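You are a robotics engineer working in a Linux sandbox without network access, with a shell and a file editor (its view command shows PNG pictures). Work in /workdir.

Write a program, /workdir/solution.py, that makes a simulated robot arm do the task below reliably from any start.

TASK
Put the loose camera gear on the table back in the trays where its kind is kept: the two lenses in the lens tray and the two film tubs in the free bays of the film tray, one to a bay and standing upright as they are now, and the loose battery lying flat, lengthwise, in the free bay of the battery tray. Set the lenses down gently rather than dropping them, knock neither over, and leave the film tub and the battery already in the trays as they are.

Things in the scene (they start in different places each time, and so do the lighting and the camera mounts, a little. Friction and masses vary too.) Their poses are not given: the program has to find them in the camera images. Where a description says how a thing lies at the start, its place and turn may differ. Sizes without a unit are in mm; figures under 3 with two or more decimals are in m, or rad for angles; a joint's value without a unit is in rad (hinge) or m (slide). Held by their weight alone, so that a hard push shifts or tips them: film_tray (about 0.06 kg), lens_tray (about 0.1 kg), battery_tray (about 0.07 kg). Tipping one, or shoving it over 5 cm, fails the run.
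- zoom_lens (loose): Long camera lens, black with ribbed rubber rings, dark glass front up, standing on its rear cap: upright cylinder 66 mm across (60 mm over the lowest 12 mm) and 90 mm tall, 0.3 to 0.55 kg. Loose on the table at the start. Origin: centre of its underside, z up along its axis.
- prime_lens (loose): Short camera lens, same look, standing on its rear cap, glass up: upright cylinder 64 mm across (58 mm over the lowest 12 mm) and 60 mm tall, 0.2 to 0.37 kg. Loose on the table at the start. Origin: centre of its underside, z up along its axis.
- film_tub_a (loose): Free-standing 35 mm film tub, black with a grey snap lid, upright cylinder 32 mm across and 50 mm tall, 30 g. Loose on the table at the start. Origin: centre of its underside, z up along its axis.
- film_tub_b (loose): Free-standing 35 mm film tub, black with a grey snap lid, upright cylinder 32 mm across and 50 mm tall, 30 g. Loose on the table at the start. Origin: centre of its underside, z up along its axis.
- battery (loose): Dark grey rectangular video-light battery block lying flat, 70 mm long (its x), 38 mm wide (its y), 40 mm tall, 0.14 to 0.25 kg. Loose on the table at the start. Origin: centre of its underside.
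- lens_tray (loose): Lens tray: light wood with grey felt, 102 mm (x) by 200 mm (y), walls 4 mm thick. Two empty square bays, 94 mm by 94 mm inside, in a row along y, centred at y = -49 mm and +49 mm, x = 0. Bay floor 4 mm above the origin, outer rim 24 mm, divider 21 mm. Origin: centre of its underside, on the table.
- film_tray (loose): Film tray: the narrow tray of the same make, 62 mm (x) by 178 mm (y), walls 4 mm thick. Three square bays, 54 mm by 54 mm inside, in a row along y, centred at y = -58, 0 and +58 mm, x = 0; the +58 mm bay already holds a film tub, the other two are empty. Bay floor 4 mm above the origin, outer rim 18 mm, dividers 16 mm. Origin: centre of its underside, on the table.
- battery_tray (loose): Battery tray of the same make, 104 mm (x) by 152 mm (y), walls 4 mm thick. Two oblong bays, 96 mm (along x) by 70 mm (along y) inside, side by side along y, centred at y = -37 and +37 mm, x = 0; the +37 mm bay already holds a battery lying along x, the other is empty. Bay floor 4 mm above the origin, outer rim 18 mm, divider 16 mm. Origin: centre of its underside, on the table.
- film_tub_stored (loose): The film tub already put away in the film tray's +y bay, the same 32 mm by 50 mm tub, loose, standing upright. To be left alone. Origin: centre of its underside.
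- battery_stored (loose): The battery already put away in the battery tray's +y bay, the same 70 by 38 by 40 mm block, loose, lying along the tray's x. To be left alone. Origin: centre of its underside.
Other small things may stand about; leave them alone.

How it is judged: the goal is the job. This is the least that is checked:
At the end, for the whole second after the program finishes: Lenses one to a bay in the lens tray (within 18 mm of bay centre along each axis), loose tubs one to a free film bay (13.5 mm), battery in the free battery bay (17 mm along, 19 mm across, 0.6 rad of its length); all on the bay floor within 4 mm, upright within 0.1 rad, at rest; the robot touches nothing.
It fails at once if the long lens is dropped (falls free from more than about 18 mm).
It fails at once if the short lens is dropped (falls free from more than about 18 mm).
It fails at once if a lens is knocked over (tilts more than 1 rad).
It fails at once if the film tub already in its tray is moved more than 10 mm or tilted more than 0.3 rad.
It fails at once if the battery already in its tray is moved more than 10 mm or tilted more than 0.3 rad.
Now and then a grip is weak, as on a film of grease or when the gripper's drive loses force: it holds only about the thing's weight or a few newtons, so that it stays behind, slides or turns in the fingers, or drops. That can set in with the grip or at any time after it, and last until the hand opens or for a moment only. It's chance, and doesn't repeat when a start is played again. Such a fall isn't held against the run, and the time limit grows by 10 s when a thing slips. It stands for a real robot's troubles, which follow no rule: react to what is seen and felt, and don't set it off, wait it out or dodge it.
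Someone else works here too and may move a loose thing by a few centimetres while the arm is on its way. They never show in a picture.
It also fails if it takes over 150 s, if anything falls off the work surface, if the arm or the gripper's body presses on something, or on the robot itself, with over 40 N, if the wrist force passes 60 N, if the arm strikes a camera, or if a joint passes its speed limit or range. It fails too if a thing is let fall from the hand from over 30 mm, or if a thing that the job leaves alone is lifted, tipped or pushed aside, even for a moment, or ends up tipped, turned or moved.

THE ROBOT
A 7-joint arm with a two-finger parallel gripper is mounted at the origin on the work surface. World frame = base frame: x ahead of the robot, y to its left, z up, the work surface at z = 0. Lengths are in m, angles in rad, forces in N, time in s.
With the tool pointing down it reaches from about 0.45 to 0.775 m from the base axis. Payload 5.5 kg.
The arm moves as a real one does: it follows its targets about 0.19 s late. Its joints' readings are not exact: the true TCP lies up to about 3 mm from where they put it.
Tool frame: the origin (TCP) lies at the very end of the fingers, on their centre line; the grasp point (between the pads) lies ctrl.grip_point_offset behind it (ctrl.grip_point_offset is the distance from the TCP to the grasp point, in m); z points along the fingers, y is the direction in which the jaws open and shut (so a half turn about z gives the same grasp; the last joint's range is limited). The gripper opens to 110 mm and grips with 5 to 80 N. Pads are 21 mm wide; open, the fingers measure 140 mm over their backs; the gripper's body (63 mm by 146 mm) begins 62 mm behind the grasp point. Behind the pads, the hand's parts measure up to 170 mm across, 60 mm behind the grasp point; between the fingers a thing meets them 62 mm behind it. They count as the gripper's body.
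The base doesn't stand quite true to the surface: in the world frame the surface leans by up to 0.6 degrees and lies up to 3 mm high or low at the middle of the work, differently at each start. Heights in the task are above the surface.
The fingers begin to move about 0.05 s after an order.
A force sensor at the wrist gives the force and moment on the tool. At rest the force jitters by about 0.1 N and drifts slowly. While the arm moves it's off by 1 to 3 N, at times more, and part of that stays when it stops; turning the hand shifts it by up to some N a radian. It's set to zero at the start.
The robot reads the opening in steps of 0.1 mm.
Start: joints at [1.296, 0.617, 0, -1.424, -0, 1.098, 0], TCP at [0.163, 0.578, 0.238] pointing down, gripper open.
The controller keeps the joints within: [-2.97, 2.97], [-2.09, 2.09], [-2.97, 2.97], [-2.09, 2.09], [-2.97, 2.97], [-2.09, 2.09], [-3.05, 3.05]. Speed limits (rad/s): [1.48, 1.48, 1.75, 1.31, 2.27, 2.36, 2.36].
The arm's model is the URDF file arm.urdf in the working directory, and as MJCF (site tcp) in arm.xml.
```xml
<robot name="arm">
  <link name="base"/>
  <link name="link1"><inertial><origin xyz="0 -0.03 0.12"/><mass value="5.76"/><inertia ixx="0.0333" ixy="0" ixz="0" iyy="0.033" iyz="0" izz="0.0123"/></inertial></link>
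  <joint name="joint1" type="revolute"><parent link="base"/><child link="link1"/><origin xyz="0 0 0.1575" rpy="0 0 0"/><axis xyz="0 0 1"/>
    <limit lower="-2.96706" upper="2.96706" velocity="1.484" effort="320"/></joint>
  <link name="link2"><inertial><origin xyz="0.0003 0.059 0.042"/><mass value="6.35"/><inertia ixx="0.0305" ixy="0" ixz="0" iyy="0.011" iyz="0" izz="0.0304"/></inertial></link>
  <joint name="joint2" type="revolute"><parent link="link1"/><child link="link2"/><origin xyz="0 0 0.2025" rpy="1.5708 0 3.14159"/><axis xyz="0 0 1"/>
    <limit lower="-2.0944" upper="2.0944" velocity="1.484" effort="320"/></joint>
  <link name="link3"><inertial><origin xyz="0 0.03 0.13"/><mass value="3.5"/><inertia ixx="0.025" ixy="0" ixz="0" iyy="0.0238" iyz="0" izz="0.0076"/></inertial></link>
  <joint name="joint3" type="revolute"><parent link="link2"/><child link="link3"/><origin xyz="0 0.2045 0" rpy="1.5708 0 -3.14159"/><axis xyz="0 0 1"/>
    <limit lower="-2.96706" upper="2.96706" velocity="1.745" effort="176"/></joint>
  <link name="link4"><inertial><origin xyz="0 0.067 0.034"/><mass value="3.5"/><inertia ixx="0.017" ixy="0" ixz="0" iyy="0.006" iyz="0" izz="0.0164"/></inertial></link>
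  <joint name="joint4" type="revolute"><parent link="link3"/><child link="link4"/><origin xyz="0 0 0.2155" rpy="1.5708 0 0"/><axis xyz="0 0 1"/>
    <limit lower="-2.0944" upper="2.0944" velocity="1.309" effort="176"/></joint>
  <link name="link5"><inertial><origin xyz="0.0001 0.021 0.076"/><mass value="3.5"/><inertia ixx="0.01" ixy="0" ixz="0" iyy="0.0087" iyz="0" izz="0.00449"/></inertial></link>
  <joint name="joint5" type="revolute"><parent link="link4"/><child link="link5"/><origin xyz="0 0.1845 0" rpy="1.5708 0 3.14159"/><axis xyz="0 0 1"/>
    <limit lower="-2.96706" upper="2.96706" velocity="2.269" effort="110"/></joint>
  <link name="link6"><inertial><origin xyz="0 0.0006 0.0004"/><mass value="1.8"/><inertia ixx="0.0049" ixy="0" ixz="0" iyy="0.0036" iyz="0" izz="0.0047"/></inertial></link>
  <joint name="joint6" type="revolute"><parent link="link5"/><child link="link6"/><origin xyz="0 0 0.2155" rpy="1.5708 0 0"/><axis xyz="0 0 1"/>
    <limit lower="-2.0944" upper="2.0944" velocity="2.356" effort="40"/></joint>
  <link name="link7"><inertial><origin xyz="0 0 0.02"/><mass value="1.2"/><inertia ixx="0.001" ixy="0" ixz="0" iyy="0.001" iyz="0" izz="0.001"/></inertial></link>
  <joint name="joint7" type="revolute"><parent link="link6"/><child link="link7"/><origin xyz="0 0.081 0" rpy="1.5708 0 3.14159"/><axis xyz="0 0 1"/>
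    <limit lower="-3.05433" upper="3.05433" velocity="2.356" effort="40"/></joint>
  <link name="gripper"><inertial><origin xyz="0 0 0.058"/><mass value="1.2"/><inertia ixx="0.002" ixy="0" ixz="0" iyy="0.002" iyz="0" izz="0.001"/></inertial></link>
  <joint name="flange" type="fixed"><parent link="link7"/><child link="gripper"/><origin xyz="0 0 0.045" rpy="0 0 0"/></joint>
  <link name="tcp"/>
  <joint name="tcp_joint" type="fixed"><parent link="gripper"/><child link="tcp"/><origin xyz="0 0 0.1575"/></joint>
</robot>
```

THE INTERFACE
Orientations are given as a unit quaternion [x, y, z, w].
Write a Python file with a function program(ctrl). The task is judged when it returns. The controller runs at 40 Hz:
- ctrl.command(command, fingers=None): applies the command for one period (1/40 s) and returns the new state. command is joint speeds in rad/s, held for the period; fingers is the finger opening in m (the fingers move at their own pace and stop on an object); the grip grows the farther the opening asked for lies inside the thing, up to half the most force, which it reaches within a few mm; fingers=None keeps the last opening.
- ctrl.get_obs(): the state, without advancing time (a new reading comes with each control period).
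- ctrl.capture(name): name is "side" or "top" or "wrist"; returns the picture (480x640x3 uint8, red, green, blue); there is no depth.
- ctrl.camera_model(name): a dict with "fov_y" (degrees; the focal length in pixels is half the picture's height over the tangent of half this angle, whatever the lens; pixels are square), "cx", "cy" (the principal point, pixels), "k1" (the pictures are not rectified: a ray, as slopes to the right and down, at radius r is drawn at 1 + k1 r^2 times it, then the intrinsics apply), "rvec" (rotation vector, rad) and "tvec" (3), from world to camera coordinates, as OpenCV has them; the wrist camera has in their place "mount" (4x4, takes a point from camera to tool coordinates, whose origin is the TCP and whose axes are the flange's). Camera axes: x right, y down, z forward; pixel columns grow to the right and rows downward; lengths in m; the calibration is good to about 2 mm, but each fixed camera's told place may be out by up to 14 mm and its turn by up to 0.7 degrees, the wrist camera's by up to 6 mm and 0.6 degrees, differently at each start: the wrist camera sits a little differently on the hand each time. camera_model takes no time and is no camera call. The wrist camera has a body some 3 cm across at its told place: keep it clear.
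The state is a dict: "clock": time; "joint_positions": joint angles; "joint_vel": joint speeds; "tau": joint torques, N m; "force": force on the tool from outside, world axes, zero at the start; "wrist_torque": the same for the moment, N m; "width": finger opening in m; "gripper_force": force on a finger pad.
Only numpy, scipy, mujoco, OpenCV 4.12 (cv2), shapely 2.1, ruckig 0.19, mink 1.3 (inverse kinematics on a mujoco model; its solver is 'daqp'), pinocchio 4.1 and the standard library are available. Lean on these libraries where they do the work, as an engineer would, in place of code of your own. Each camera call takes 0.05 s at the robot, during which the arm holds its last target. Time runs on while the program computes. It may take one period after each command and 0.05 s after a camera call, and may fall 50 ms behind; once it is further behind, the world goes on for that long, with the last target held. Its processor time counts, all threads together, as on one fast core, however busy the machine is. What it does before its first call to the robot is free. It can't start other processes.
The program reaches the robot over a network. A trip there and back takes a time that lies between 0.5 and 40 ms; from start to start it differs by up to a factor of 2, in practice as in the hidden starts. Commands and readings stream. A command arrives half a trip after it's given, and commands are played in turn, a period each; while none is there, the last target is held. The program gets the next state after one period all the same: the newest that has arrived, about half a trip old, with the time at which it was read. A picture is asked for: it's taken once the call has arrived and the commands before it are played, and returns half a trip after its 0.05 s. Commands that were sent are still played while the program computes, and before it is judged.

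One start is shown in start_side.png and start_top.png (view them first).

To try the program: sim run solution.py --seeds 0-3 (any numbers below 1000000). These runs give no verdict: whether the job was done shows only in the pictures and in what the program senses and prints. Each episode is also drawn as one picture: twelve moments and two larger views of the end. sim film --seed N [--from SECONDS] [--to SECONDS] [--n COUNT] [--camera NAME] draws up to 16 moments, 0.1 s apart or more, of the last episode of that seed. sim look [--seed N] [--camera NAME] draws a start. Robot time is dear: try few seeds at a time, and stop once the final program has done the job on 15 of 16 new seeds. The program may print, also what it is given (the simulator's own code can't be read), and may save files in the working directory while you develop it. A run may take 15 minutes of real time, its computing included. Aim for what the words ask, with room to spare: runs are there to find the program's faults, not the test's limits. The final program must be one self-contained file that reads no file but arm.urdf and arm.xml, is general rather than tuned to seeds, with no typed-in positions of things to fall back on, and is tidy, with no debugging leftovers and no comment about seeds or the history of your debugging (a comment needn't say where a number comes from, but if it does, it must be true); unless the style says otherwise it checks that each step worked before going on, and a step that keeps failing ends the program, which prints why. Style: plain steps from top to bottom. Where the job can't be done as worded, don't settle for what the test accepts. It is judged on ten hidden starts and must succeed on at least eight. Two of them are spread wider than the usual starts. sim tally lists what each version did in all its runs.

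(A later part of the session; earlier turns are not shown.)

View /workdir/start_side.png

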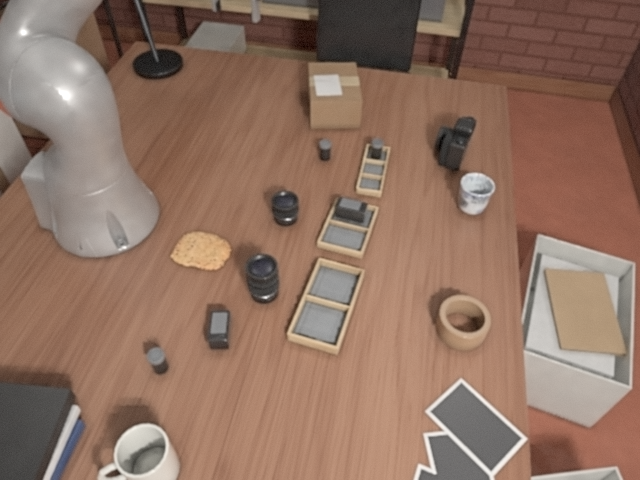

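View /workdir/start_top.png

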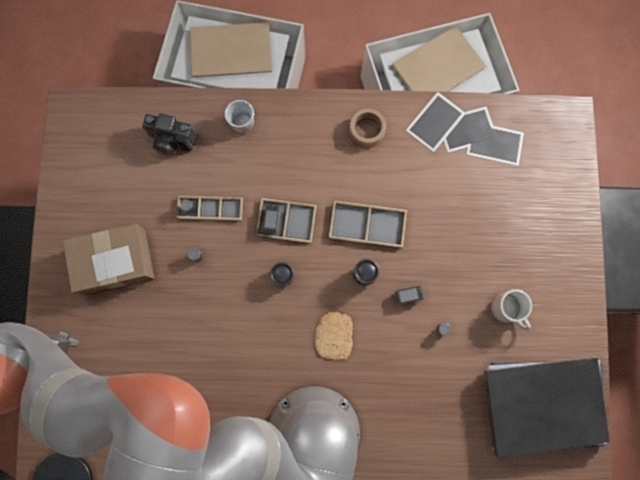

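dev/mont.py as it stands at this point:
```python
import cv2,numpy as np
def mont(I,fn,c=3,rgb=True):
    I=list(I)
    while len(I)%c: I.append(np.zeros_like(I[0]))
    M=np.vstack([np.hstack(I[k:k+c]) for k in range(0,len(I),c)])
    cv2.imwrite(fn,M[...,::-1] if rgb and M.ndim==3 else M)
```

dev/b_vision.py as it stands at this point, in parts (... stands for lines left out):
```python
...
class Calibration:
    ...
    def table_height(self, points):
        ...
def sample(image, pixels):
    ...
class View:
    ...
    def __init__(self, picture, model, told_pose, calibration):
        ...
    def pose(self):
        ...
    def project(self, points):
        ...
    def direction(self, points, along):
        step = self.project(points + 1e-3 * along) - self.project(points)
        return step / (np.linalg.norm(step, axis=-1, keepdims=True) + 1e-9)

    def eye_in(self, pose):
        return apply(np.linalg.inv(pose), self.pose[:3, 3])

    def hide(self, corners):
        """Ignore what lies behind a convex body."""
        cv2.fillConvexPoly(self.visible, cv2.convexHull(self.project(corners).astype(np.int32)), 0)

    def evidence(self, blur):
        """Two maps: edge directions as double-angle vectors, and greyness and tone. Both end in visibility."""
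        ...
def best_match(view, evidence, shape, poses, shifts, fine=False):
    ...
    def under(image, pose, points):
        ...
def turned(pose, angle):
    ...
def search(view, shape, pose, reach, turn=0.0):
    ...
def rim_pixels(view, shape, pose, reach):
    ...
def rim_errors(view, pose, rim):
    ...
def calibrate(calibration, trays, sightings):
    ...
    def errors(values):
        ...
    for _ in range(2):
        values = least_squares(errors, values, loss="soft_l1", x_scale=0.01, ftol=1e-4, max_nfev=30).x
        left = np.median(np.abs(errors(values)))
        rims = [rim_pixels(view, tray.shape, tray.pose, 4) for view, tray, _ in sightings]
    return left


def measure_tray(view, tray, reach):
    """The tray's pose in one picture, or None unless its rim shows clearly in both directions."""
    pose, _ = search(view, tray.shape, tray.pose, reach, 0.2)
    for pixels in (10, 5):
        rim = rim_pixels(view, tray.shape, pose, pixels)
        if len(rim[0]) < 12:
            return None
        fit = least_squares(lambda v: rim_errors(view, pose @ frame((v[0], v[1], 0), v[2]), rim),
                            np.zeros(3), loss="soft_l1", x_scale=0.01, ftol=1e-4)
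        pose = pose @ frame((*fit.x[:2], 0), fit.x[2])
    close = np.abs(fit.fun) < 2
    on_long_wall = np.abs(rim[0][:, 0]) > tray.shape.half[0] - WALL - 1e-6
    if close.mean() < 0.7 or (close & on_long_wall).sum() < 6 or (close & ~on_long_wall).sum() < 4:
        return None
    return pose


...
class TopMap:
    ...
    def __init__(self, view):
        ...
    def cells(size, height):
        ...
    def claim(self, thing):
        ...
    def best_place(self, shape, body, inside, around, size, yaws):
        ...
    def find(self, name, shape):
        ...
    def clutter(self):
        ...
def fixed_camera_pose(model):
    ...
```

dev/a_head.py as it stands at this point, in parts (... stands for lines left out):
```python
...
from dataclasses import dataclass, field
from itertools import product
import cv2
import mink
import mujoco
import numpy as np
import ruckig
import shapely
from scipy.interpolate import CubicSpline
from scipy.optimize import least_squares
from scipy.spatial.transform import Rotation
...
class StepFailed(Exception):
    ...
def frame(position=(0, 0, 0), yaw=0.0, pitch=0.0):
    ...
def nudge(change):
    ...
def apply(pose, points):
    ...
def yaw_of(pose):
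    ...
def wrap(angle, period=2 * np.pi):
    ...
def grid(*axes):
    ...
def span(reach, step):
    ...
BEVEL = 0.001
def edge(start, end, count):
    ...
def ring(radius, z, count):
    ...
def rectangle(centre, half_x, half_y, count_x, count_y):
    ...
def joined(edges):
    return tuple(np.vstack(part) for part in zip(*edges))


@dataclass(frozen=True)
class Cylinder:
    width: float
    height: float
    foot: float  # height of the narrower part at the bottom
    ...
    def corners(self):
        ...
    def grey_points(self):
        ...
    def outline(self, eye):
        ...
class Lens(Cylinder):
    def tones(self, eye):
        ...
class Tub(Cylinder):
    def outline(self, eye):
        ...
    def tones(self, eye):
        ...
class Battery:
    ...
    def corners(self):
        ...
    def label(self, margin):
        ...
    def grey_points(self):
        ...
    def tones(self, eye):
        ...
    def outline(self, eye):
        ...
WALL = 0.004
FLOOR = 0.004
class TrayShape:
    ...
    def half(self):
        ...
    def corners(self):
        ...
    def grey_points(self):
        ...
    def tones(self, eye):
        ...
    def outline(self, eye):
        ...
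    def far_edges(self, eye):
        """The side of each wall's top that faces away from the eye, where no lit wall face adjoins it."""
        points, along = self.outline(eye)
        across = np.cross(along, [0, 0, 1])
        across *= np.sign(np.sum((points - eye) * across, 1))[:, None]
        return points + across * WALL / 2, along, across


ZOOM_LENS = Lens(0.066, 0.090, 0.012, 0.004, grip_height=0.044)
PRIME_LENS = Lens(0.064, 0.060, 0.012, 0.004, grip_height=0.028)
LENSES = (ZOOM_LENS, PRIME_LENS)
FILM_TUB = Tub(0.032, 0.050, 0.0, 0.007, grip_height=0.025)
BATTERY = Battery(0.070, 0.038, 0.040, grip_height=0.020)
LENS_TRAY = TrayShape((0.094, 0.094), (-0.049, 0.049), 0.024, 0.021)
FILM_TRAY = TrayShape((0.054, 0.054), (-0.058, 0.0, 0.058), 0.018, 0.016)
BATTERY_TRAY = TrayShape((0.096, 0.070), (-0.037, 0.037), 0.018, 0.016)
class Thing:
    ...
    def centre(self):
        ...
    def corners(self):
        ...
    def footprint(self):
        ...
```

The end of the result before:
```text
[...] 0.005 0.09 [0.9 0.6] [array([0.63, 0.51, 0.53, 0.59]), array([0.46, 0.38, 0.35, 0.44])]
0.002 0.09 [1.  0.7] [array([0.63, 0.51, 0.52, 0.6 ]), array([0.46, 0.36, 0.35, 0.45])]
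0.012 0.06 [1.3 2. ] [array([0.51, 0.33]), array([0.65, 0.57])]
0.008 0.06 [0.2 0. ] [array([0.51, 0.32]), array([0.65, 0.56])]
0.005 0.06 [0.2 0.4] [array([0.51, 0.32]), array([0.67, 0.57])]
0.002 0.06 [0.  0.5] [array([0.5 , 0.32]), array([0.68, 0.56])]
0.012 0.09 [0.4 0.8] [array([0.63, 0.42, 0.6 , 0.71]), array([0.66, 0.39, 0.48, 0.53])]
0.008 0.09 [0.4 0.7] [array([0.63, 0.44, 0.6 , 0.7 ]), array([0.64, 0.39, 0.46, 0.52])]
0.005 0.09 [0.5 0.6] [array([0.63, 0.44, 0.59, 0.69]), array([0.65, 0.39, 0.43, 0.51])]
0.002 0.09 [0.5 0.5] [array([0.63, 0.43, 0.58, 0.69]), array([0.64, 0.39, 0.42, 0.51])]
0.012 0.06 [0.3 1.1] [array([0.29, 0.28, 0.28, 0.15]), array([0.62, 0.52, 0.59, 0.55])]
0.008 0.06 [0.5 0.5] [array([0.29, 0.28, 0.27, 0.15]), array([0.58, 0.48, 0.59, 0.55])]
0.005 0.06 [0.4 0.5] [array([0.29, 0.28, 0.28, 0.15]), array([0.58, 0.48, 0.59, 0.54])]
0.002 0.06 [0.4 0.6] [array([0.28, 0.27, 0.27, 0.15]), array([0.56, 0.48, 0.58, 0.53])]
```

```bash
cd /workdir; sed -i 's/0.090, 0.012, 0.004/0.090, 0.004, 0.004/; s/0.060, 0.012, 0.004/0.060, 0.004, 0.004/; s/foot: float  # height of the narrower part at the bottom/foot: float  # height at which the side seems to end, seen from above/' dev/a_head.py
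cat > dev/c_arm.py <<'E'
# ---------------------------------------------------------------- the arm
# The hand's frame has its origin at the TCP, z up along the fingers, y along the jaws' travel and x
# towards the wrist camera. A hand pose is given as (x, y, height, yaw, pitch).

PERIOD = 1 / 40
JOINT_SPEEDS = np.array([1.48, 1.48, 1.75, 1.31, 2.27, 2.36, 2.36])
HAND_TO_TOOL = np.diag([-1.0, 1.0, -1.0, 1.0])
FULL_OPENING = 0.110
MAX_TWIST = 2.85  # of the hand's yaw against the arm's bearing
REACH = (0.42, 0.78)


def hand_frame(hand):
    return frame(hand[:3], hand[3], hand[4])


def at_height(hand, height):
    return np.r_[hand[:2], height, hand[3:]]


def twist(hand):
    return wrap(hand[3] - np.arctan2(hand[1], hand[0]))


def hand_parts(opening):
    """The corners of the two fingers, the body and the camera, in the hand's frame."""
    inner = opening / 2
    fingers = [np.vstack([grid([-0.011, 0.011], [side * inner, side * (inner + 0.015)], [0]),
                          grid([-0.015, 0.015], [side * inner, side * (inner + 0.022)], [0.072])])
               for side in (-1, 1)]
    half = max(0.073, inner + 0.030)
    body = grid([-0.032, 0.032], [-half, half], [0.072, 0.16])
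    camera = grid([0.045, 0.090], [-0.008, 0.037], [0.116, 0.16])
    return fingers + [body, camera]


def route(start, goal, bulge=0.0, count=15):
    """Hand poses from start to goal, swinging around the base, bulged outwards in the middle."""
    ends = [(np.hypot(*hand[:2]), np.arctan2(hand[1], hand[0]), hand[2], twist(hand), hand[4])
            for hand in (start, goal)]
    radius, bearing, height, turn, pitch = np.linspace(*ends, count).T
    radius = radius + bulge * np.sin(np.linspace(0, np.pi, count))
    return np.c_[radius * np.cos(bearing), radius * np.sin(bearing), height, bearing + turn, pitch]


class Arm:
    def __init__(self, ctrl):
        self.configuration = mink.Configuration(mujoco.MjModel.from_xml_path("arm.xml"))
        self.tool_task = mink.FrameTask("tcp", "site", position_cost=1.0, orientation_cost=0.5)
        self.elbow_task = mink.PostureTask(self.configuration.model, cost=[0, 0, 0.02, 0, 0, 0, 0])
        self.elbow_task.set_target(np.zeros(7))
        self.limits = [mink.ConfigurationLimit(self.configuration.model, min_distance_from_limits=0.015)]
        self.calibration = Calibration()
        self.ctrl = ctrl
        self.state = ctrl.get_obs()
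        self.target = np.array(self.state["joint_positions"])
        self.opening = FULL_OPENING

    def tool_pose(self, joints):
        self.configuration.update(np.asarray(joints))
        return self.configuration.get_transform_frame_to_world("tcp", "site").as_matrix()

    def hand_at(self, joints):
        pose = self.tool_pose(joints) @ HAND_TO_TOOL
        x, y, z = pose[:3, 3]
        yaw, pitch, _ = Rotation.from_matrix(pose[:3, :3]).as_euler("ZYX")
        return np.array([x, y, z - self.calibration.table_height(pose[:3, 3]), yaw, pitch])

    @property
    def hand(self):
        """Where the hand has been told to be."""
        return self.hand_at(self.target)

    def solve(self, hands):
        """Joint angles for a sequence of hand poses, or None if one is out of reach."""
        self.configuration.update(self.target)
        path = []
        for hand in hands:
            pose = hand_frame(hand) @ HAND_TO_TOOL
            pose[2, 3] += self.calibration.table_height(hand[:3])
            self.tool_task.set_target(mink.SE3.from_matrix(pose))
            for _ in range(12):
                step = mink.solve_ik(self.configuration, [self.tool_task, self.elbow_task], 1.0, "daqp",
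                                     damping=1e-6, limits=self.limits)
                self.configuration.integrate_inplace(step, 1.0)
                if np.abs(step).max() < 1e-3:
                    break
            error = self.tool_task.compute_error(self.configuration)
            if np.linalg.norm(error[:3]) > 0.0015 or np.linalg.norm(error[3:]) > 0.01:
                return None
            path.append(self.configuration.q)
        return np.array(path)

    def step(self, joints):
        speeds = (joints - self.target) / PERIOD
        speeds /= max(1, np.max(np.abs(speeds) / (0.85 * JOINT_SPEEDS)))
        self.state = self.ctrl.command(speeds, fingers=self.opening)
        self.target = self.target + speeds * PERIOD

    def wait(self, seconds):
        for _ in range(round(seconds / PERIOD)):
            self.step(self.target)

    def lag(self):
        return np.abs(self.target - self.state["joint_positions"]).max()

    def settle(self, tolerance=0.001):
        for _ in range(40):
            if self.lag() < tolerance:
                return
            self.step(self.target)

    def move(self, goal, speed=0.45, bulge=0.0, stop=lambda: False):
        """Move the hand to a pose. Returns False if stop() cut the move short."""
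        start = self.hand
        count = 4 + int(20 * np.linalg.norm(goal[:3] - start[:3]) + 3 * abs(twist(goal) - twist(start))
                        + 6 * abs(goal[4] - start[4]))
        hands = route(start, goal, bulge, count)
        path = self.solve(hands[1:])
        if path is None:
            raise StepFailed(f"the arm cannot reach {np.round(goal, 3)}")
        path = np.vstack([self.target, path])
        # Knots are spaced by the time that each piece takes at full speed.
        by_joints = np.max(np.abs(np.diff(path, axis=0)) / (0.7 * JOINT_SPEEDS), axis=1)
        by_hand = np.linalg.norm(np.diff(hands[:, :3], axis=0), axis=1) / speed
        knots = np.r_[0, np.cumsum(np.maximum(by_joints, by_hand) + 1e-4)]
        spline = CubicSpline(knots, path)
        limits, profile = ruckig.InputParameter(1), ruckig.Trajectory(1)
        limits.current_position, limits.target_position = [0.0], [knots[-1]]
        limits.max_velocity, limits.max_acceleration, limits.max_jerk = [1.0], [3.0], [25.0]
        ruckig.Ruckig(1).calculate(limits, profile)
        force = np.array(self.state["force"])
        for time in np.arange(PERIOD, profile.duration + 1, PERIOD):
            self.step(spline(profile.at_time(min(time, profile.duration))[0][0]))
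            if np.linalg.norm(self.state["force"] - force) > 18:
                self.back_off()
                raise StepFailed("the hand ran into something")
            if stop():
                return False
            if time >= profile.duration and self.lag() < 0.006:
                break
        return True

    def back_off(self):
        """Take the target back to where the arm last was, which ends any pressing."""
        joints = np.array(self.state["joint_positions"])
        while np.abs(joints - self.target).max() > 1e-6:
            self.step(joints)

    def feel_down(self, goal, speed, limit):
        """Move until something pushes the hand up by limit newtons. Returns whether anything did."""
        rest = self.state["force"][2]
        if self.move(goal, speed, stop=lambda: self.state["force"][2] - rest > limit):
            return False
        self.back_off()
        return True

    def set_fingers(self, opening):
        """Order an opening and wait until the fingers have got there or have stopped."""
        self.opening = opening
        self.wait(0.15)
        widths = [np.inf] * 4
        for _ in range(80):
            widths.append(self.state["width"])
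            if abs(widths[-1] - opening) < 0.001 or abs(widths[-1] - widths[-5]) < 0.0003:
                return
            self.step(self.target)

    def wrist_view(self):
        self.settle()
        picture, model = self.ctrl.capture("wrist"), self.ctrl.camera_model("wrist")
        self.step(self.target)
        joints = self.state["joint_positions"]
        view = View(picture, model, self.tool_pose(joints) @ model["mount"], self.calibration)
        hand = hand_frame(self.hand_at(joints))
        for finger in hand_parts(self.state["width"] - 0.004)[:2]:
            view.hide(apply(hand, finger * [1.2, 1, 1] - [0, 0, 0.002]))
        view.hide(apply(hand, grid([-0.03, 0.025], [-0.09, 0.09], [0.072])))
        return view

    def fixed_view(self, name, calibration):
        model = self.ctrl.camera_model(name)
        view = View(self.ctrl.capture(name), model, fixed_camera_pose(model), calibration)
        view.hide(apply(hand_frame(self.hand), grid([-0.1, 0.11], [-0.1, 0.1], [-0.01, 0.35])))
        return view

    def viewpoint(self, point, yaw, height):
        """The hand pose that has the wrist camera nearly above a point, within reach."""
        position = point[:2] - 0.045 * np.array([np.cos(yaw), np.sin(yaw)])
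        radius = np.hypot(*position)
        return np.r_[position * np.clip(radius, REACH[0], REACH[1] - 0.2 * height) / radius, height, yaw, 0]


E
cat > dev/d_task.py <<'E'
# ---------------------------------------------------------------- the scene

TALLEST = 0.13  # assumed for clutter of unknown height
TRAVEL_HEIGHT = 0.16
GOOD_MATCH = 0.36


@dataclass(eq=False)
class Bay:
    tray: Thing
    y: float
    takes: tuple
    holds: Thing = None

    @property
    def pose(self):
        return self.tray.pose @ frame((0, self.y, FLOOR))


class Scene:
    def __init__(self, top_map):
        self.trays = [top_map.find(name, shape) for name, shape in
                      (("lens tray", LENS_TRAY), ("battery tray", BATTERY_TRAY), ("film tray", FILM_TRAY))]
        self.gear = [top_map.find(name, shape) for name, shape in
                     (("first lens", ZOOM_LENS), ("second lens", ZOOM_LENS), ("battery", BATTERY),
                      ("first film tub", FILM_TUB), ("second film tub", FILM_TUB))]
        self.clutter = [(outline, TALLEST) for outline in top_map.clutter()]
        self.stored, self.bays = [], []
        self.long_lens_votes = {}

    def obstacles(self, but=None):
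        """Footprints and heights of everything on the table."""
        things = [thing for thing in self.gear + self.stored + self.trays if thing is not but]
        known = [(thing.footprint(), thing.corners()[:, 2].max()) for thing in things]
        outlines, heights = zip(*known, *self.clutter)
        return np.array(outlines), np.array(heights)

    def waiting(self):
        return [thing for thing in self.gear if not any(bay.holds is thing for bay in self.bays)]

    def recognise(self, view, thing, reach):
        """Search a picture for a thing around its last pose, and move it there if it is found."""
        turn = 0.1 + 12 * reach if thing.shape is BATTERY else 0
        shapes = LENSES if thing.shape in LENSES else [thing.shape]
        fits = [search(view, shape, thing.pose, reach, turn) for shape in shapes]
        if max(score for _, score in fits) < GOOD_MATCH:
            return False
        if thing.shape in LENSES:
            # The short lens's outline half fits the long lens's inner rings, hence the handicap.
            votes = self.long_lens_votes.get(thing, 0) + fits[0][1] - fits[1][1] + 0.07
            self.long_lens_votes[thing] = votes
            thing.shape = ZOOM_LENS if votes > 0 else PRIME_LENS
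        pose, score = fits[shapes.index(thing.shape)]
        if score < GOOD_MATCH:
            return False
        thing.pose = pose
        return True

    def update(self, view):
        """Find the waiting gear that a picture covers: first where it was, then farther off."""
        for thing in self.gear + self.stored:
            if thing not in self.waiting():
                view.hide(thing.corners())
        covered = [thing for thing in self.waiting() if view.covers(thing) > 0.55]
        found = []
        for reach in (0.012, 0.06):
            for thing in covered:
                if thing not in found and self.recognise(view, thing, reach):
                    found.append(thing)
                    view.hide(thing.corners())
        return found


def clearance(obstacles, hand, opening):
    """The least gap between the hand and the obstacles; negative for an overlap."""
    outlines, heights = obstacles
    gaps = []
    for part in hand_parts(opening):
        corners = apply(hand_frame(hand), part)
        shadow = shapely.multipoints(corners[:, :2]).convex_hull
        beside = shapely.distance(shadow, outlines)
        for index in np.flatnonzero(beside == 0):
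            beside[index] = -0.5 * np.sqrt(shadow.intersection(outlines[index]).area)
        gaps.append(np.maximum(beside, corners[:, 2].min() - heights).min())
    return min(gaps)


@dataclass
class Grip:
    hand: np.ndarray
    width: float  # of the thing between the pads
    opening: float  # of the fingers on their way in or out
    gap: float  # to the nearest obstacle
    merit: float


def rate_grip(obstacles, hand, width, near_twist):
    """The best finger opening at a hand pose, with a merit for room to spare and little turning."""
    grips = []
    for play in (0.011, 0.006):
        gap = clearance(obstacles, hand, width + 2 * play)
        merit = min(gap, 0.012) + 0.15 * min(gap, 0.035) + 0.6 * play - 0.0012 * abs(twist(hand) - near_twist)
        grips.append(Grip(hand, width, width + 2 * play, gap, merit))
        if gap > 0.012:
            break
    return max(grips, key=lambda grip: grip.merit)


def plan_pick(scene, thing, near_twist):
    shape, obstacles = thing.shape, scene.obstacles(but=thing)
    if shape is BATTERY:
        sides = [(yaw_of(thing.pose) + k * np.pi / 2, shape.length if k % 2 else shape.width) for k in range(4)]
    else:
        bearing = np.arctan2(thing.centre[1], thing.centre[0])
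        sides = [(bearing + near_twist + turn, shape.width) for turn in np.arange(24) * np.pi / 12]
    grips = []
    for (yaw, width), higher in product(sides, (0, 0.008)):
        hand = np.r_[thing.centre[:2], thing.pose[2, 3] + shape.grip_height + higher, yaw, 0]
        if abs(twist(hand)) < MAX_TWIST:
            grips.append(rate_grip(obstacles, hand, width, near_twist))
            grips[-1].merit -= 0.5 * higher + 0.1 * (width - shape.width)
    return max(grips, key=lambda grip: grip.merit)


def hand_for(in_hand, pose, yaw):
    """The hand pose, at the given yaw, that stands a held thing upright at a pose's origin."""
    axis = in_hand[:3, 2]
    pitch = -np.arctan2(axis[0], axis[2])
    return np.r_[pose[:3, 3] - apply(frame(yaw=yaw, pitch=pitch), in_hand[:3, 3]), yaw, pitch]


def plan_place(scene, thing, in_hand, width, near_twist, bays):
    obstacles, options = scene.obstacles(but=thing), []
    for bay in bays:
        if thing.shape is BATTERY:
            yaws = yaw_of(bay.pose) - yaw_of(in_hand) + np.array([0, np.pi])
        else:
            yaws = yaw_of(bay.pose) + np.arange(16) * np.pi / 8
        for yaw in yaws:
            hand = hand_for(in_hand, bay.pose, yaw)
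            if abs(twist(hand)) < MAX_TWIST + 0.1:
                grip = rate_grip(obstacles, hand, width, near_twist)
                options.append((grip.merit - 0.01 * np.linalg.norm(bay.pose[:2, 3] - thing.centre[:2]), bay, grip))
    return max(options, key=lambda option: option[0])[1:]


def plan_carry(scene, thing, in_hand, width, start, goal):
    """The route that lets the thing travel lowest, and the hand's height along it."""
    outlines, heights = scene.obstacles(but=thing)
    corners = apply(in_hand, thing.shape.corners())
    hang = -min(apply(frame(pitch=hand[4]), corners)[:, 2].min() for hand in (start, goal))
    parts = [corners] + hand_parts(width)
    options = []
    for bulge in span(0.15, 0.05):
        hands = route(at_height(start, 0), at_height(goal, 0), bulge, 25)
        radii = np.hypot(hands[1:-1, 0], hands[1:-1, 1])
        if bulge != 0 and (radii.min() < REACH[0] + 0.01 or radii.max() > REACH[1] - 0.02):
            continue
        frames, height = [hand_frame(hand) for hand in hands], hang + 0.025
        for part in parts:
            placed = np.array([apply(pose, part) for pose in frames])
            swept = shapely.convex_hull(shapely.multipoints(np.hstack([placed[:-1], placed[1:]])[..., :2]))
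            near = shapely.dwithin(shapely.geometrycollections(swept), outlines, 0.015)
            height = max(height, heights[near].max(initial=0) + 0.022 - placed[..., 2].min())
        options.append((height + 0.08 * abs(bulge), bulge, height))
    return min(options)[1:]


# ---------------------------------------------------------------- the steps

def travel(arm, goal):
    """Move the empty hand to a pose, over the top of everything."""
    if arm.hand[2] < TRAVEL_HEIGHT - 0.005:
        arm.move(at_height(arm.hand, TRAVEL_HEIGHT), 0.3)
    arm.move(goal)


def survey(arm):
    """Map the table, then look at each tray from two sides to calibrate the cameras."""
    top = arm.fixed_view("top", Calibration())
    scene = Scene(TopMap(top))
    rough = [Thing(tray.name, tray.shape, tray.pose) for tray in scene.trays]

    left_to_right = sorted(scene.trays, key=lambda tray: -tray.centre[1])
    views, sightings = [], []
    for trays, turn in ((left_to_right, 1.2), (left_to_right[::-1], -1.2)):
        for tray in trays:
            travel(arm, arm.viewpoint(tray.centre, np.arctan2(tray.centre[1], tray.centre[0]) + turn, 0.24))
            view = arm.wrist_view()
            pose, score = search(view, tray.shape, tray.pose, 0.051, 0.12)
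            if score > GOOD_MATCH:
                sightings.append((view, tray, pose))
                tray.pose = pose
    for tray in scene.trays:
        if not any(seen is tray for _, seen, _ in sightings):
            raise StepFailed(f"the wrist camera does not find the {tray.name}")
    error = calibrate(arm.calibration, scene.trays, sightings)
    if error > 1.5:
        raise StepFailed(f"the wrist camera's calibration is off by {error:.1f} pixels")

    correction, _ = cv2.estimateAffinePartial2D(
        *(np.float32([tray.centre[:2] for tray in trays]) for trays in (rough, scene.trays)))
    for thing in scene.gear:
        thing.pose[:2, 3] = correction @ np.append(thing.pose[:2, 3], 1)
    scene.clutter = [(shapely.transform(outline, lambda xy: xy @ correction[:, :2].T + correction[:, 2]), height)
                     for outline, height in scene.clutter]

    for tray, takes in zip(scene.trays, (LENSES, (BATTERY,), (FILM_TUB,))):
        bays = [Bay(tray, y, takes) for y in tray.shape.bay_ys]
        scene.bays += bays
        if takes is not LENSES:
            fits = [(*search(view, takes[0], bay.pose, 0.009, 0.12), bay)
                    for view, seen, _ in sightings if seen is tray for bay in (bays[0], bays[-1])]
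            pose, _, bay = max(fits, key=lambda fit: fit[1])
            bay.holds = Thing("stored gear", takes[0], pose)
            scene.stored.append(bay.holds)
    for view, _, _ in sightings:
        scene.update(view)
    return scene


def choose_next(arm, scene):
    """The tallest waiting thing that has room for the fingers, or else the one with the most room."""
    ranked = sorted(scene.waiting(), key=lambda thing: (
        -thing.shape.height * (thing.shape in LENSES), np.linalg.norm(thing.centre - arm.hand[:3])))
    gaps = []
    for thing in ranked:
        gaps.append(plan_pick(scene, thing, twist(arm.hand)).gap)
        if gaps[-1] > 0.008:
            return thing
    return ranked[np.argmax(gaps)]


def sight(arm, scene, thing):
    """Measure a thing and its neighbours from above."""
    grip = plan_pick(scene, thing, twist(arm.hand))
    if arm.hand[2] < TRAVEL_HEIGHT - 0.005:
        travel(arm, at_height(arm.hand, TRAVEL_HEIGHT))
    arm.opening = FULL_OPENING
    for height in (TRAVEL_HEIGHT + 0.02, 0.28):
        travel(arm, arm.viewpoint(thing.centre, grip.hand[3], height))
        if thing in scene.update(arm.wrist_view()):
            return
    raise StepFailed(f"the {thing.name} is not where it was")


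def pick(arm, scene, thing):
    """Close the fingers on a thing. Returns the grip."""
    for _ in range(4):
        sight(arm, scene, thing)
        grip = plan_pick(scene, thing, twist(arm.hand))
        seen_at = thing.centre
        arm.opening = grip.opening
        arm.move(at_height(grip.hand, TRAVEL_HEIGHT))
        arm.move(at_height(grip.hand, thing.corners()[:, 2].max() + 0.02), 0.25)
        if thing not in scene.update(arm.wrist_view()) or np.linalg.norm(thing.centre - seen_at) > 0.006:
            continue
        grip.hand[:2] = thing.centre[:2]
        if clearance(scene.obstacles(but=thing), grip.hand, grip.opening) > min(0.004, grip.gap - 0.004):
            break
    else:
        raise StepFailed(f"the {thing.name} does not stay put")
    arm.move(at_height(grip.hand, arm.hand[2]))
    if arm.feel_down(grip.hand, 0.08, 7):
        raise StepFailed(f"the fingers met something on their way down to the {thing.name}")
    arm.settle(0.002)
    arm.set_fingers(grip.width - 0.012)
    if abs(arm.state["width"] - grip.width) > 0.005:
        arm.set_fingers(grip.opening)
        raise StepFailed(f"the fingers missed the {thing.name}")
    grip.width = arm.state["width"]
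    return grip


def measure_in_hand(view, shape, hand, in_hand):
    """Where a held thing sits now: it can slide along the pads and turn between them."""
    pivot = frame((0, 0, 0.0125))
    hand = hand_frame(hand)
    pose, reach, turn = hand @ in_hand, np.array([0.009, 0.03]), 0.4
    before = best_match(view, view.evidence(2), shape, [pose], np.zeros((1, 3)))[1]
    for step, turn_step in ((0.003, 0.1), (0.001, 0.033)):
        poses = [hand @ pivot @ frame(pitch=angle) @ np.linalg.inv(hand @ pivot) @ pose
                 for angle in span(turn, turn_step)]
        shifts = grid(span(reach[0], step), [0], span(reach[1], step)) @ hand[:3, :3].T
        pose, score = best_match(view, view.evidence(1500 * step), shape, poses, shifts, fine=step < 0.003)
        reach, turn = np.full(2, step), turn_step
    return np.linalg.inv(hand) @ pose, score, before


def place(arm, scene, thing, grip):
    """Carry the held thing to a free bay and set it down. Returns the bay."""
    def lost():
        return arm.state["width"] < grip.width - 0.005

    def carry(goal, speed, bulge=0.0):
        if not arm.move(goal, speed, bulge, stop=lost):
            arm.settle()
            thing.pose = frame((0, 0, 0)) @ hand_frame(at_height(arm.hand, grip.hand[2])) @ in_hand
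            raise StepFailed(f"the {thing.name} slipped out of the fingers")

    in_hand = np.linalg.inv(hand_frame(grip.hand)) @ thing.pose
    free = [bay for bay in scene.bays if bay.holds is None and thing.shape in bay.takes]
    bay, drop = plan_place(scene, thing, in_hand, grip.width, twist(grip.hand), free)
    bulge, height = plan_carry(scene, thing, in_hand, grip.width, grip.hand, drop.hand)
    carry(at_height(grip.hand, height), 0.15)
    carry(at_height(drop.hand, height), 0.3, bulge)

    view = arm.wrist_view()
    measure_in_hand(view, thing.shape, arm.hand, in_hand)
    view.hide(apply(hand_frame(arm.hand) @ in_hand, thing.shape.corners() * 1.1))
    tray_pose = measure_tray(view, bay.tray, 0.03)
    if tray_pose is not None:
        bay.tray.pose = tray_pose
    goal = hand_for(in_hand, bay.pose, drop.hand[3])
    carry(at_height(goal, height), 0.2)

    touched = arm.feel_down(at_height(goal, goal[2] + 0.007), 0.07, 6)
    if not touched:
        arm.wait(0.1)
        arm.feel_down(at_height(goal, goal[2] - 0.006), 0.012, 2.5)
    arm.settle()
    log("down", arm.hand[2] - goal[2], touched)
    arm.set_fingers(drop.opening)
    thing.pose = hand_frame(goal) @ in_hand
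    arm.move(at_height(arm.hand, thing.corners()[:, 2].max() + 0.01), 0.12)
    return bay


def check_in_bay(arm, scene, thing, bay):
    travel(arm, at_height(arm.hand, TRAVEL_HEIGHT))
    view = arm.wrist_view()
    pose, score = search(view, thing.shape, thing.pose, 0.015, 0.24 if thing.shape is BATTERY else 0)
    offset = apply(np.linalg.inv(bay.pose), pose[:3, 3])
    log("check", score, offset)
    if score < 0.3 or np.abs(offset).max() > 0.011:
        raise StepFailed(f"the {thing.name} is not standing in its bay")
    thing.pose, bay.holds = pose, thing


def program(ctrl):
    arm = Arm(ctrl)
    try:
        scene = survey(arm)
        failures = dict.fromkeys(scene.gear, 0)
        while scene.waiting():
            thing = choose_next(arm, scene)
            try:
                grip = pick(arm, scene, thing)
                bay = place(arm, scene, thing, grip)
                check_in_bay(arm, scene, thing, bay)
                print(f"{arm.state['clock']:.0f} s: the {thing.name} is in the {bay.tray.name}")
            except StepFailed as failure:
                failures[thing] += 1
                if failures[thing] == 4:
                    raise
                print(f"{arm.state['clock']:.0f} s: {failure}; trying again")
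    except StepFailed as failure:
        print(f"Giving up: {failure}")
E
python - <<'E'
s=open('/workdir/dev/b_vision.py').read()
s=s.replace('''    def hide(self, corners):''','''    def covers(self, thing):
        """The share of a thing's outline that is in plain view."""
        points, _ = thing.shape.outline(self.eye_in(thing.pose))
        return sample(self.visible, self.project(apply(thing.pose, points))).mean()

    def hide(self, corners):''')
open('/workdir/dev/b_vision.py','w').write(s)
E
cat > dev/hook.py <<'E'


# ---- development instrumentation
import pickle as _pk
_R={'views':[],'log':[],'ev':[],'fits':[]}; _A=[None]
np.set_printoptions(precision=4,suppress=True,linewidth=200)
def log(*a):
    _R['ev'].append('%6.2f '%_A[0].state['clock']+' '.join(('%.4f'%x if isinstance(x,(float,np.floating)) else str(x)) for x in a))
def _wrapm(cls,name,post):
    f=cls[name] if isinstance(cls,dict) else getattr(cls,name)
    def g(*a,**k):
        r=f(*a,**k); post(r,*a,**k); return r
    if isinstance(cls,dict): cls[name]=g
    else: setattr(cls,name,g)
_wrapm(Arm,'__init__',lambda r,s,c:_A.__setitem__(0,s))
_wrapm(Arm,'step',lambda r,s,j:_R['log'].append(np.r_[s.state['clock'],s.state['force'],s.state['width'],s.state['gripper_force'],s.opening,s.state['joint_positions'],s.state['wrist_torque']]))
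def _v(r,s,pic,model,told,cal):
    s.idx=len(_R['views']); _R['views'].append(dict(pic=pic,model=model,told=told,t=_A[0].state['clock'],hand=_A[0].hand,width=_A[0].state['width'],cal=cal))
_wrapm(View,'__init__',_v)
def _fit(v,sh,p,sc):
    _R['fits'].append((v.idx,v.project(apply(p,sh.outline(v.eye_in(p))[0])),sc,type(sh).__name__,sh.height,p))
def _s(r,v,sh,pose,reach,*a,**k):
    _fit(v,sh,*r); log('  search v%d'%v.idx,type(sh).__name__,sh.height,'reach',reach,'score %.2f'%r[1],'at',r[0][:3,3],'moved',(r[0]-pose)[:2,3]*1e3)
G=globals()
_wrapm(G,'search',_s)
_wrapm(G,'calibrate',lambda r,c,*a:log('calib',r,c.mount[:3,3],c.table))
_wrapm(G,'measure_tray',lambda r,v,t,*a:log('tray v%d'%v.idx,t.name,None if r is None else (r-t.pose)[:2,3]*1e3))
_wrapm(G,'plan_pick',lambda r,s,t,*a,**k:log('plan_pick',t.name,r))
_wrapm(G,'plan_place',lambda r,*a,**k:log('plan_place',r[1]))
_wrapm(G,'plan_carry',lambda r,*a,**k:log('plan_carry',np.array(r)))
def _ih(r,v,sh,hand,ih):
    if r is None: return log('in_hand none')
    p=r[0] if isinstance(r,tuple) else r
    _fit(v,sh,hand_frame(hand)@p,r[1] if isinstance(r,tuple) else 0); log('in_hand v%d'%v.idx,type(sh).__name__,'d',(p-ih)[:3,3]*1e3,'axis',p[:3,2],r[1:] if isinstance(r,tuple) else '')
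_wrapm(G,'measure_in_hand',_ih)
_wrapm(Arm,'set_fingers',lambda r,s,o:log('fingers',o,s.state['width'],s.state['gripper_force']))
_wrapm(Arm,'feel_down',lambda r,s,g,*a,**k:log('feel',r,'left %.1f'%((s.hand[2]-g[2])*1e3)))
_prog=program; _print=print
def print(*a): log('PRINT',*a); _print(*a)
def program(ctrl):
    try: _prog(ctrl)
    finally:
        for v in _R['views']: v['cal']=(v['cal'].mount,v['cal'].table)
        name='data/r_%d'%(int(_R['views'][0]['pic'].sum())%100000); _print(name)
        _pk.dump(_R,open(name+'.pkl','wb')); open(name+'.txt','w').write('\n'.join(_R['ev'])+'\n')
E
cat > dev/build.sh <<'E'
cd /workdir; cat dev/a_head.py dev/b_vision.py dev/c_arm.py dev/d_task.py > solution.py; cat solution.py dev/hook.py > dev/run.py
E
cat > dev/show.py <<'E'
import pickle,sys,cv2,numpy as np
sys.path.insert(0,'/workdir/dev');from mont import *
R=pickle.load(open(f'/workdir/data/r_{sys.argv[1]}.pkl','rb')); idx=[int(a) for a in sys.argv[2:]] or range(len(R['views']))
out=[]
for i in idx:
    im=R['views'][i]['pic'].copy(); k=0
    for f in R['fits']:
        if f[0]==i:
            for u in f[1]: cv2.circle(im,tuple(np.round(u).astype(int).tolist()),1,(0,255,0) if f[2]>.36 else (255,0,0),-1)
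    cv2.putText(im,'%d t=%.1f'%(i,R['views'][i]['t']),(5,25),0,.8,(255,255,0),2)
    out.append(im if len(idx)<=12 else cv2.resize(im,None,fx=.55,fy=.55,interpolation=cv2.INTER_AREA))
mont(out,'/workdir/m.png',3 if len(idx)<=12 else 6)
E
sh dev/build.sh; sim run dev/run.py --seeds 1; cat $(ls -t data/r_*.txt|head -1)
```

```text
seed 1: ran (78.31 s, 4.92 s of it while the program computed)
  peaks (forces smoothed over 0.04 s; joint_speed as a share of its limit): {'wrist_N': 26.57, 'joint_speed': 0.7}
  printed:
    28 s: the first lens is in the lens tray
    42 s: the second lens is in the lens tray
    53 s: the hand ran into something; trying again
    53 s: the hand ran into something; trying again
    67 s: the second film tub is in the film tray
    70 s: the battery is not where it was; trying again
    73 s: the battery is not where it was; trying again
    Giving up: the battery is not where it was
    data/r_31605
seed 1 drawn, picture: /workdir/pics/film_5_1.png
1 run
  3.04   search v1 TrayShape 0.0240 reach 0.0510 score 0.84 at [0.559  0.3085 0.    ] moved [  9. -19.]
  4.58   search v2 TrayShape 0.0180 reach 0.0510 score 0.83 at [0.7001 0.0856 0.    ] moved [  7.6 -19.4]
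  6.22   search v3 TrayShape 0.0180 reach 0.0510 score 0.86 at [ 0.5811 -0.1815  0.    ] moved [  8.6 -19. ]
  8.84   search v4 TrayShape 0.0180 reach 0.0510 score 0.87 at [ 0.5891 -0.1801  0.    ] moved [8.  1.4]
 10.45   search v5 TrayShape 0.0180 reach 0.0510 score 0.81 at [0.7067 0.0906 0.    ] moved [6.6 5. ]
 12.03   search v6 TrayShape 0.0240 reach 0.0510 score 0.86 at [0.5594 0.3155 0.    ] moved [0.4 7. ]
 12.03 calib 0.0613 [ 0.0028 -0.0022  0.0011] [ 0.0006 -0.0032 -0.0001]
 12.03   search v3 Battery 0.0400 reach 0.0090 score 0.30 at [ 0.5755 -0.2277  0.004 ] moved [-9.  -6.6]
 12.03   search v3 Battery 0.0400 reach 0.0090 score 0.78 at [ 0.5774 -0.1461  0.004 ] moved [-5.4  1. ]
 12.03   search v4 Battery 0.0400 reach 0.0090 score 0.32 at [ 0.5769 -0.2337  0.004 ] moved [ -7.6 -12.6]
 12.03   search v4 Battery 0.0400 reach 0.0090 score 0.73 at [ 0.5778 -0.1465  0.004 ] moved [-5.   0.6]
 12.03   search v2 Tub 0.0500 reach 0.0090 score 0.21 at [0.7204 0.0432 0.004 ] moved [ 4.  14.8]
 12.03   search v2 Tub 0.0500 reach 0.0090 score 0.47 at [0.6943 0.141  0.004 ] moved [ 4.2 -0.4]
 12.03   search v5 Tub 0.0500 reach 0.0090 score 0.28 at [0.7234 0.0432 0.004 ] moved [ 7.  14.8]
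 12.03   search v5 Tub 0.0500 reach 0.0090 score 0.56 at [0.6925 0.1388 0.004 ] moved [ 2.4 -2.6]
 12.03   search v3 Tub 0.0500 reach 0.0120 score 0.65 at [ 0.4396 -0.2627  0.    ] moved [4.6 2. ]
 12.03   search v3 Tub 0.0500 reach 0.0120 score 0.59 at [ 0.4565 -0.1455  0.    ] moved [4. 1.]
 12.03   search v4 Tub 0.0500 reach 0.0120 score 0.58 at [ 0.44   -0.2637  0.    ] moved [ 0.4 -1. ]
 12.03   search v4 Tub 0.0500 reach 0.0120 score 0.57 at [ 0.4529 -0.1459  0.    ] moved [-3.6 -0.4]
 12.03   search v6 Lens 0.0900 reach 0.0120 score 0.27 at [0.4486 0.1809 0.    ] moved [4. 3.]
 12.03   search v6 Lens 0.0600 reach 0.0120 score 0.45 at [0.449  0.1815 0.    ] moved [4.4 3.6]
 12.03 plan_pick first lens Grip(hand=array([ 0.4377, -0.3603,  0.044 , -1.956 ,  0.    ]), width=0.066, opening=0.088, gap=np.float64(0.06015408283488508), merit=np.float64(0.02385))
 12.03 plan_pick first lens Grip(hand=array([ 0.4377, -0.3603,  0.044 , -1.956 ,  0.    ]), width=0.066, opening=0.088, gap=np.float64(0.06015408283488508), merit=np.float64(0.02385))
 15.05   search v7 Lens 0.0900 reach 0.0120 score 0.58 at [ 0.4381 -0.3653  0.    ] moved [ 0.4 -5. ]
 15.05   search v7 Lens 0.0600 reach 0.0120 score 0.57 at [ 0.4367 -0.3623  0.    ] moved [-1. -2.]
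 15.05   search v7 Tub 0.0500 reach 0.0120 score 0.56 at [ 0.4346 -0.2647  0.    ] moved [-5.4 -1. ]
 15.05 plan_pick first lens Grip(hand=array([ 0.4381, -0.3653,  0.044 , -2.0398,  0.    ]), width=0.066, opening=0.088, gap=np.float64(0.057346539280504136), merit=np.float64(0.02385))
 16.81   search v8 Lens 0.0900 reach 0.0120 score 0.59 at [ 0.4373 -0.3657  0.    ] moved [-0.8 -0.4]
 16.81   search v8 Lens 0.0600 reach 0.0120 score 0.33 at [ 0.4415 -0.3623  0.    ] moved [3.4 3. ]
 18.26 feel False left 0.0
 18.63 fingers 0.0540 0.0656 39.9992
 18.63 plan_place Grip(hand=array([ 0.5583,  0.2601,  0.048 ,  5.4563, -0.    ]), width=0.06556, opening=0.08756, gap=np.float64(0.024), merit=np.float64(0.022103601101449332))
 18.63 plan_carry [0.   0.11]
 22.72 in_hand v9 Lens d [-7.6406  0.     -3.7177] axis [ 0.0998 -0.      0.995 ] (np.float64(0.6240546230740518), np.float64(0.3857348765716687))
 22.72   search v9 TrayShape 0.0240 reach 0.0300 score 0.73 at [0.5583 0.3101 0.    ] moved [-2.  1.]
 22.72 tray v9 lens tray [-0.6172 -1.0894]
 24.32 feel False left 0.0
 25.47 feel True left 5.6
 25.47 down -0.0004 False
 25.72 fingers 0.0876 0.0869 0.0000
 27.73   search v10 Lens 0.0900 reach 0.0150 score 0.53 at [0.5587 0.2586 0.004 ] moved [ 1.  -0.4]
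 27.73 check 0.5296 [ 0.001  -0.0004  0.    ]
 27.73 PRINT 28 s: the first lens is in the lens tray
 27.73 plan_pick second lens Grip(hand=array([ 0.449 ,  0.1815,  0.028 , -0.0922,  0.    ]), width=0.064, opening=0.086, gap=np.float64(0.03616105433221491), merit=np.float64(0.022907522203923062))
 27.73 plan_pick second lens Grip(hand=array([ 0.449 ,  0.1815,  0.028 , -0.0922,  0.    ]), width=0.064, opening=0.086, gap=np.float64(0.03616105433221491), merit=np.float64(0.022907522203923062))
 29.34   search v11 Lens 0.0900 reach 0.0120 score 0.15 at [0.4496 0.1875 0.    ] moved [0.6 6. ]
 29.34   search v11 Lens 0.0600 reach 0.0120 score 0.51 at [0.4494 0.1821 0.    ] moved [0.4 0.6]
 29.34   search v11 Battery 0.0400 reach 0.0120 score 0.67 at [0.4383 0.0551 0.    ] moved [3.6 0.4]
 29.34 plan_pick second lens Grip(hand=array([0.4494, 0.1821, 0.028 , 0.1241, 0.    ]), width=0.064, opening=0.086, gap=np.float64(0.041114008859194674), merit=np.float64(0.02353584073464102))
 31.49   search v12 Lens 0.0900 reach 0.0120 score 0.04 at [0.456  0.1757 0.    ] moved [ 6.6 -6.4]
 31.49   search v12 Lens 0.0600 reach 0.0120 score 0.57 at [0.45   0.1821 0.    ] moved [0.6 0. ]
 32.79 feel False left 0.0
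 33.17 fingers 0.0520 0.0635 40.0003
 33.17 plan_place Grip(hand=array([ 0.5617,  0.357 ,  0.032 ,  0.7451, -0.    ]), width=0.06347399999999999, opening=0.085474, gap=np.float64(0.00799999999999999), merit=np.float64(0.015272697186898488))
 33.17 plan_carry [0.    0.144]
 36.18 in_hand v13 Lens d [-11.4705   0.      -8.0214] axis [0.1652 0.     0.9863] (np.float64(0.615191714665683), np.float64(0.25686290647116355))
 36.18   search v13 TrayShape 0.0240 reach 0.0300 score 0.75 at [0.5627 0.311  0.    ] moved [3. 3.]
 36.18 tray v13 lens tray [1.13   1.3946]
 38.50 feel False left 0.0
 39.60 feel True left 6.2
 39.60 down 0.0002 False
 39.85 fingers 0.0855 0.0848 0.0000
 41.87   search v14 Lens 0.0600 reach 0.0150 score 0.44 at [0.5632 0.3588 0.004 ] moved [0.4 0.4]
 41.87 check 0.4362 [ 0.0004  0.0004 -0.    ]
 41.87 PRINT 42 s: the second lens is in the lens tray
 41.87 plan_pick battery Grip(hand=array([0.4383, 0.0551, 0.02  , 0.0833, 0.    ]), width=0.038, opening=0.06, gap=np.float64(0.03324655204773109), merit=np.float64(0.023323252984841582))
 41.87 plan_pick battery Grip(hand=array([0.4383, 0.0551, 0.02  , 0.0833, 0.    ]), width=0.038, opening=0.06, gap=np.float64(0.03324655204773109), merit=np.float64(0.023323252984841582))
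 43.68   search v15 Battery 0.0400 reach 0.0120 score 0.74 at [0.4373 0.0537 0.    ] moved [-1.  -1.4]
 43.68 plan_pick battery Grip(hand=array([0.4373, 0.0537, 0.02  , 0.11  , 0.    ]), width=0.038, opening=0.06, gap=np.float64(0.031606568278481344), merit=np.float64(0.02329987127726147))
 45.60   search v16 Battery 0.0400 reach 0.0120 score 0.67 at [0.4377 0.0537 0.    ] moved [0.4 0. ]
 46.75 feel False left 0.0
 47.12 fingers 0.0260 0.0378 39.9312
 47.12 plan_place Grip(hand=array([ 0.5845, -0.2211,  0.024 ,  0.0227, -0.    ]), width=0.037846, opening=0.059845999999999996, gap=np.float64(0.004199170266896777), merit=np.float64(0.010953501084077796))
 47.12 plan_carry [0.    0.086]
 50.07 in_hand v17 Battery d [-1.6291 -0.     -7.0764] axis [-0.033   0.      0.9995] (np.float64(0.6366649538754333), np.float64(0.593140512161802))
 50.07   search v17 TrayShape 0.0180 reach 0.0300 score 0.71 at [ 0.5816 -0.1831  0.    ] moved [-2.  1.]
 50.07 tray v17 battery tray [-0.41   -0.7212]
 51.60 feel False left 0.0
 52.73 PRINT 53 s: the hand ran into something; trying again
 52.73 plan_pick second film tub Grip(hand=array([ 0.4529, -0.1459,  0.025 ,  0.0739,  0.    ]), width=0.032, opening=0.054, gap=np.float64(0.04699999999999997), merit=np.float64(0.02385))
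 52.73 plan_pick second film tub Grip(hand=array([ 0.4529, -0.1459,  0.025 ,  0.0739,  0.    ]), width=0.032, opening=0.054, gap=np.float64(0.04699999999999997), merit=np.float64(0.02385))
 52.90 PRINT 53 s: the hand ran into something; trying again
 52.90 plan_pick second film tub Grip(hand=array([ 0.4529, -0.1459,  0.025 ,  0.074 ,  0.    ]), width=0.032, opening=0.054, gap=np.float64(0.047), merit=np.float64(0.02385))
 52.90 plan_pick second film tub Grip(hand=array([ 0.4529, -0.1459,  0.025 ,  0.074 ,  0.    ]), width=0.032, opening=0.054, gap=np.float64(0.047), merit=np.float64(0.02385))
 55.64   search v18 Tub 0.0500 reach 0.0120 score 0.53 at [ 0.438  -0.2611  0.    ] moved [3.4 3.6]
 55.64   search v18 Tub 0.0500 reach 0.0120 score 0.38 at [ 0.4535 -0.1453  0.    ] moved [0.6 0.6]
 55.64 plan_pick second film tub Grip(hand=array([ 0.4535, -0.1453,  0.025 ,  0.1145,  0.    ]), width=0.032, opening=0.054, gap=np.float64(0.047), merit=np.float64(0.02385))
 57.61   search v19 Tub 0.0500 reach 0.0120 score 0.51 at [ 0.4529 -0.1453  0.    ] moved [-0.6  0. ]
 58.81 feel False left 0.0
 59.21 fingers 0.0200 0.0314 39.9987
 59.21 plan_place Grip(hand=array([ 0.7164,  0.0284,  0.029 ,  0.6218, -0.    ]), width=0.031438999999999995, opening=0.05343899999999999, gap=np.float64(0.011000000000000003), merit=np.float64(0.019061328618130143))
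 59.21 plan_carry [-0.05   0.066]
 62.10 in_hand v20 Tub d [ -3.4768  -0.     -11.1501] axis [0.034  0.     0.9994] (np.float64(0.5377194833875407), np.float64(0.39947979525500144))
 62.10   search v20 TrayShape 0.0180 reach 0.0300 score 0.68 at [0.7008 0.0863 0.    ] moved [-2.4  1.4]
 62.10 tray v20 film tray [-0.0843 -0.1537]
 63.23 feel False left 0.0
 64.41 feel True left 5.4
 64.41 down -0.0006 False
 64.66 fingers 0.0534 0.0527 0.0000
 66.65   search v21 Tub 0.0500 reach 0.0150 score 0.60 at [0.7163 0.0282 0.004 ] moved [0. 0.]
 66.65 check 0.5970 [0. 0. 0.]
 66.65 PRINT 67 s: the second film tub is in the film tray
 66.65 plan_pick battery Grip(hand=array([0.4377, 0.0537, 0.02  , 0.11  , 0.    ]), width=0.038, opening=0.06, gap=np.float64(0.032004150717664034), merit=np.float64(0.022687326442773277))
 66.65 plan_pick battery Grip(hand=array([0.4377, 0.0537, 0.02  , 0.11  , 0.    ]), width=0.038, opening=0.06, gap=np.float64(0.032004150717664034), merit=np.float64(0.022687326442773277))
 68.72   search v22 Battery 0.0400 reach 0.0120 score -0.42 at [0.4473 0.0381 0.    ] moved [  9.6 -15.6]
 68.72   search v22 Battery 0.0400 reach 0.0600 score -0.37 at [0.3773 0.0227 0.    ] moved [-60.4 -31. ]
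 70.33   search v23 Battery 0.0400 reach 0.0120 score -0.41 at [0.4517 0.0661 0.    ] moved [14.  12.4]
 70.33   search v23 Battery 0.0400 reach 0.0600 score -0.38 at [0.3937 0.0355 0.    ] moved [-44.  -18.2]
 70.33 PRINT 70 s: the battery is not where it was; trying again
 70.33 plan_pick battery Grip(hand=array([0.4377, 0.0537, 0.02  , 0.11  , 0.    ]), width=0.038, opening=0.06, gap=np.float64(0.032004150717664034), merit=np.float64(0.023398982734621345))
 70.33 plan_pick battery Grip(hand=array([0.4377, 0.0537, 0.02  , 0.11  , 0.    ]), width=0.038, opening=0.06, gap=np.float64(0.032004150717664034), merit=np.float64(0.023398982734621345))
 71.89   search v24 Battery 0.0400 reach 0.0120 score -0.43 at [0.4401 0.0647 0.    ] moved [ 2.4 11. ]
 71.89   search v24 Battery 0.0400 reach 0.0600 score -0.36 at [0.3773 0.0223 0.    ] moved [-60.4 -31.4]
 73.46   search v25 Battery 0.0400 reach 0.0120 score -0.41 at [0.4517 0.0671 0.    ] moved [14.  13.4]
 73.46   search v25 Battery 0.0400 reach 0.0600 score -0.38 at [0.3937 0.0359 0.    ] moved [-44.  -17.8]
 73.46 PRINT 73 s: the battery is not where it was; trying again
 73.46 plan_pick battery Grip(hand=array([0.4377, 0.0537, 0.02  , 0.11  , 0.    ]), width=0.038, opening=0.06, gap=np.float64(0.032004150717664034), merit=np.float64(0.023398982734621345))
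 73.46 plan_pick battery Grip(hand=array([0.4377, 0.0537, 0.02  , 0.11  , 0.    ]), width=0.038, opening=0.06, gap=np.float64(0.032004150717664034), merit=np.float64(0.023398982734621345))
 75.03   search v26 Battery 0.0400 reach 0.0120 score -0.44 at [0.4397 0.0671 0.    ] moved [ 2.  13.4]
 75.03   search v26 Battery 0.0400 reach 0.0600 score -0.36 at [0.3773 0.0223 0.    ] moved [-60.4 -31.4]
 76.60   search v27 Battery 0.0400 reach 0.0120 score -0.41 at [0.4517 0.0681 0.    ] moved [14.  14.4]
 76.60   search v27 Battery 0.0400 reach 0.0600 score -0.38 at [0.3925 0.0367 0.    ] moved [-45.2 -17. ]
 76.60 PRINT Giving up: the battery is not where it was
```

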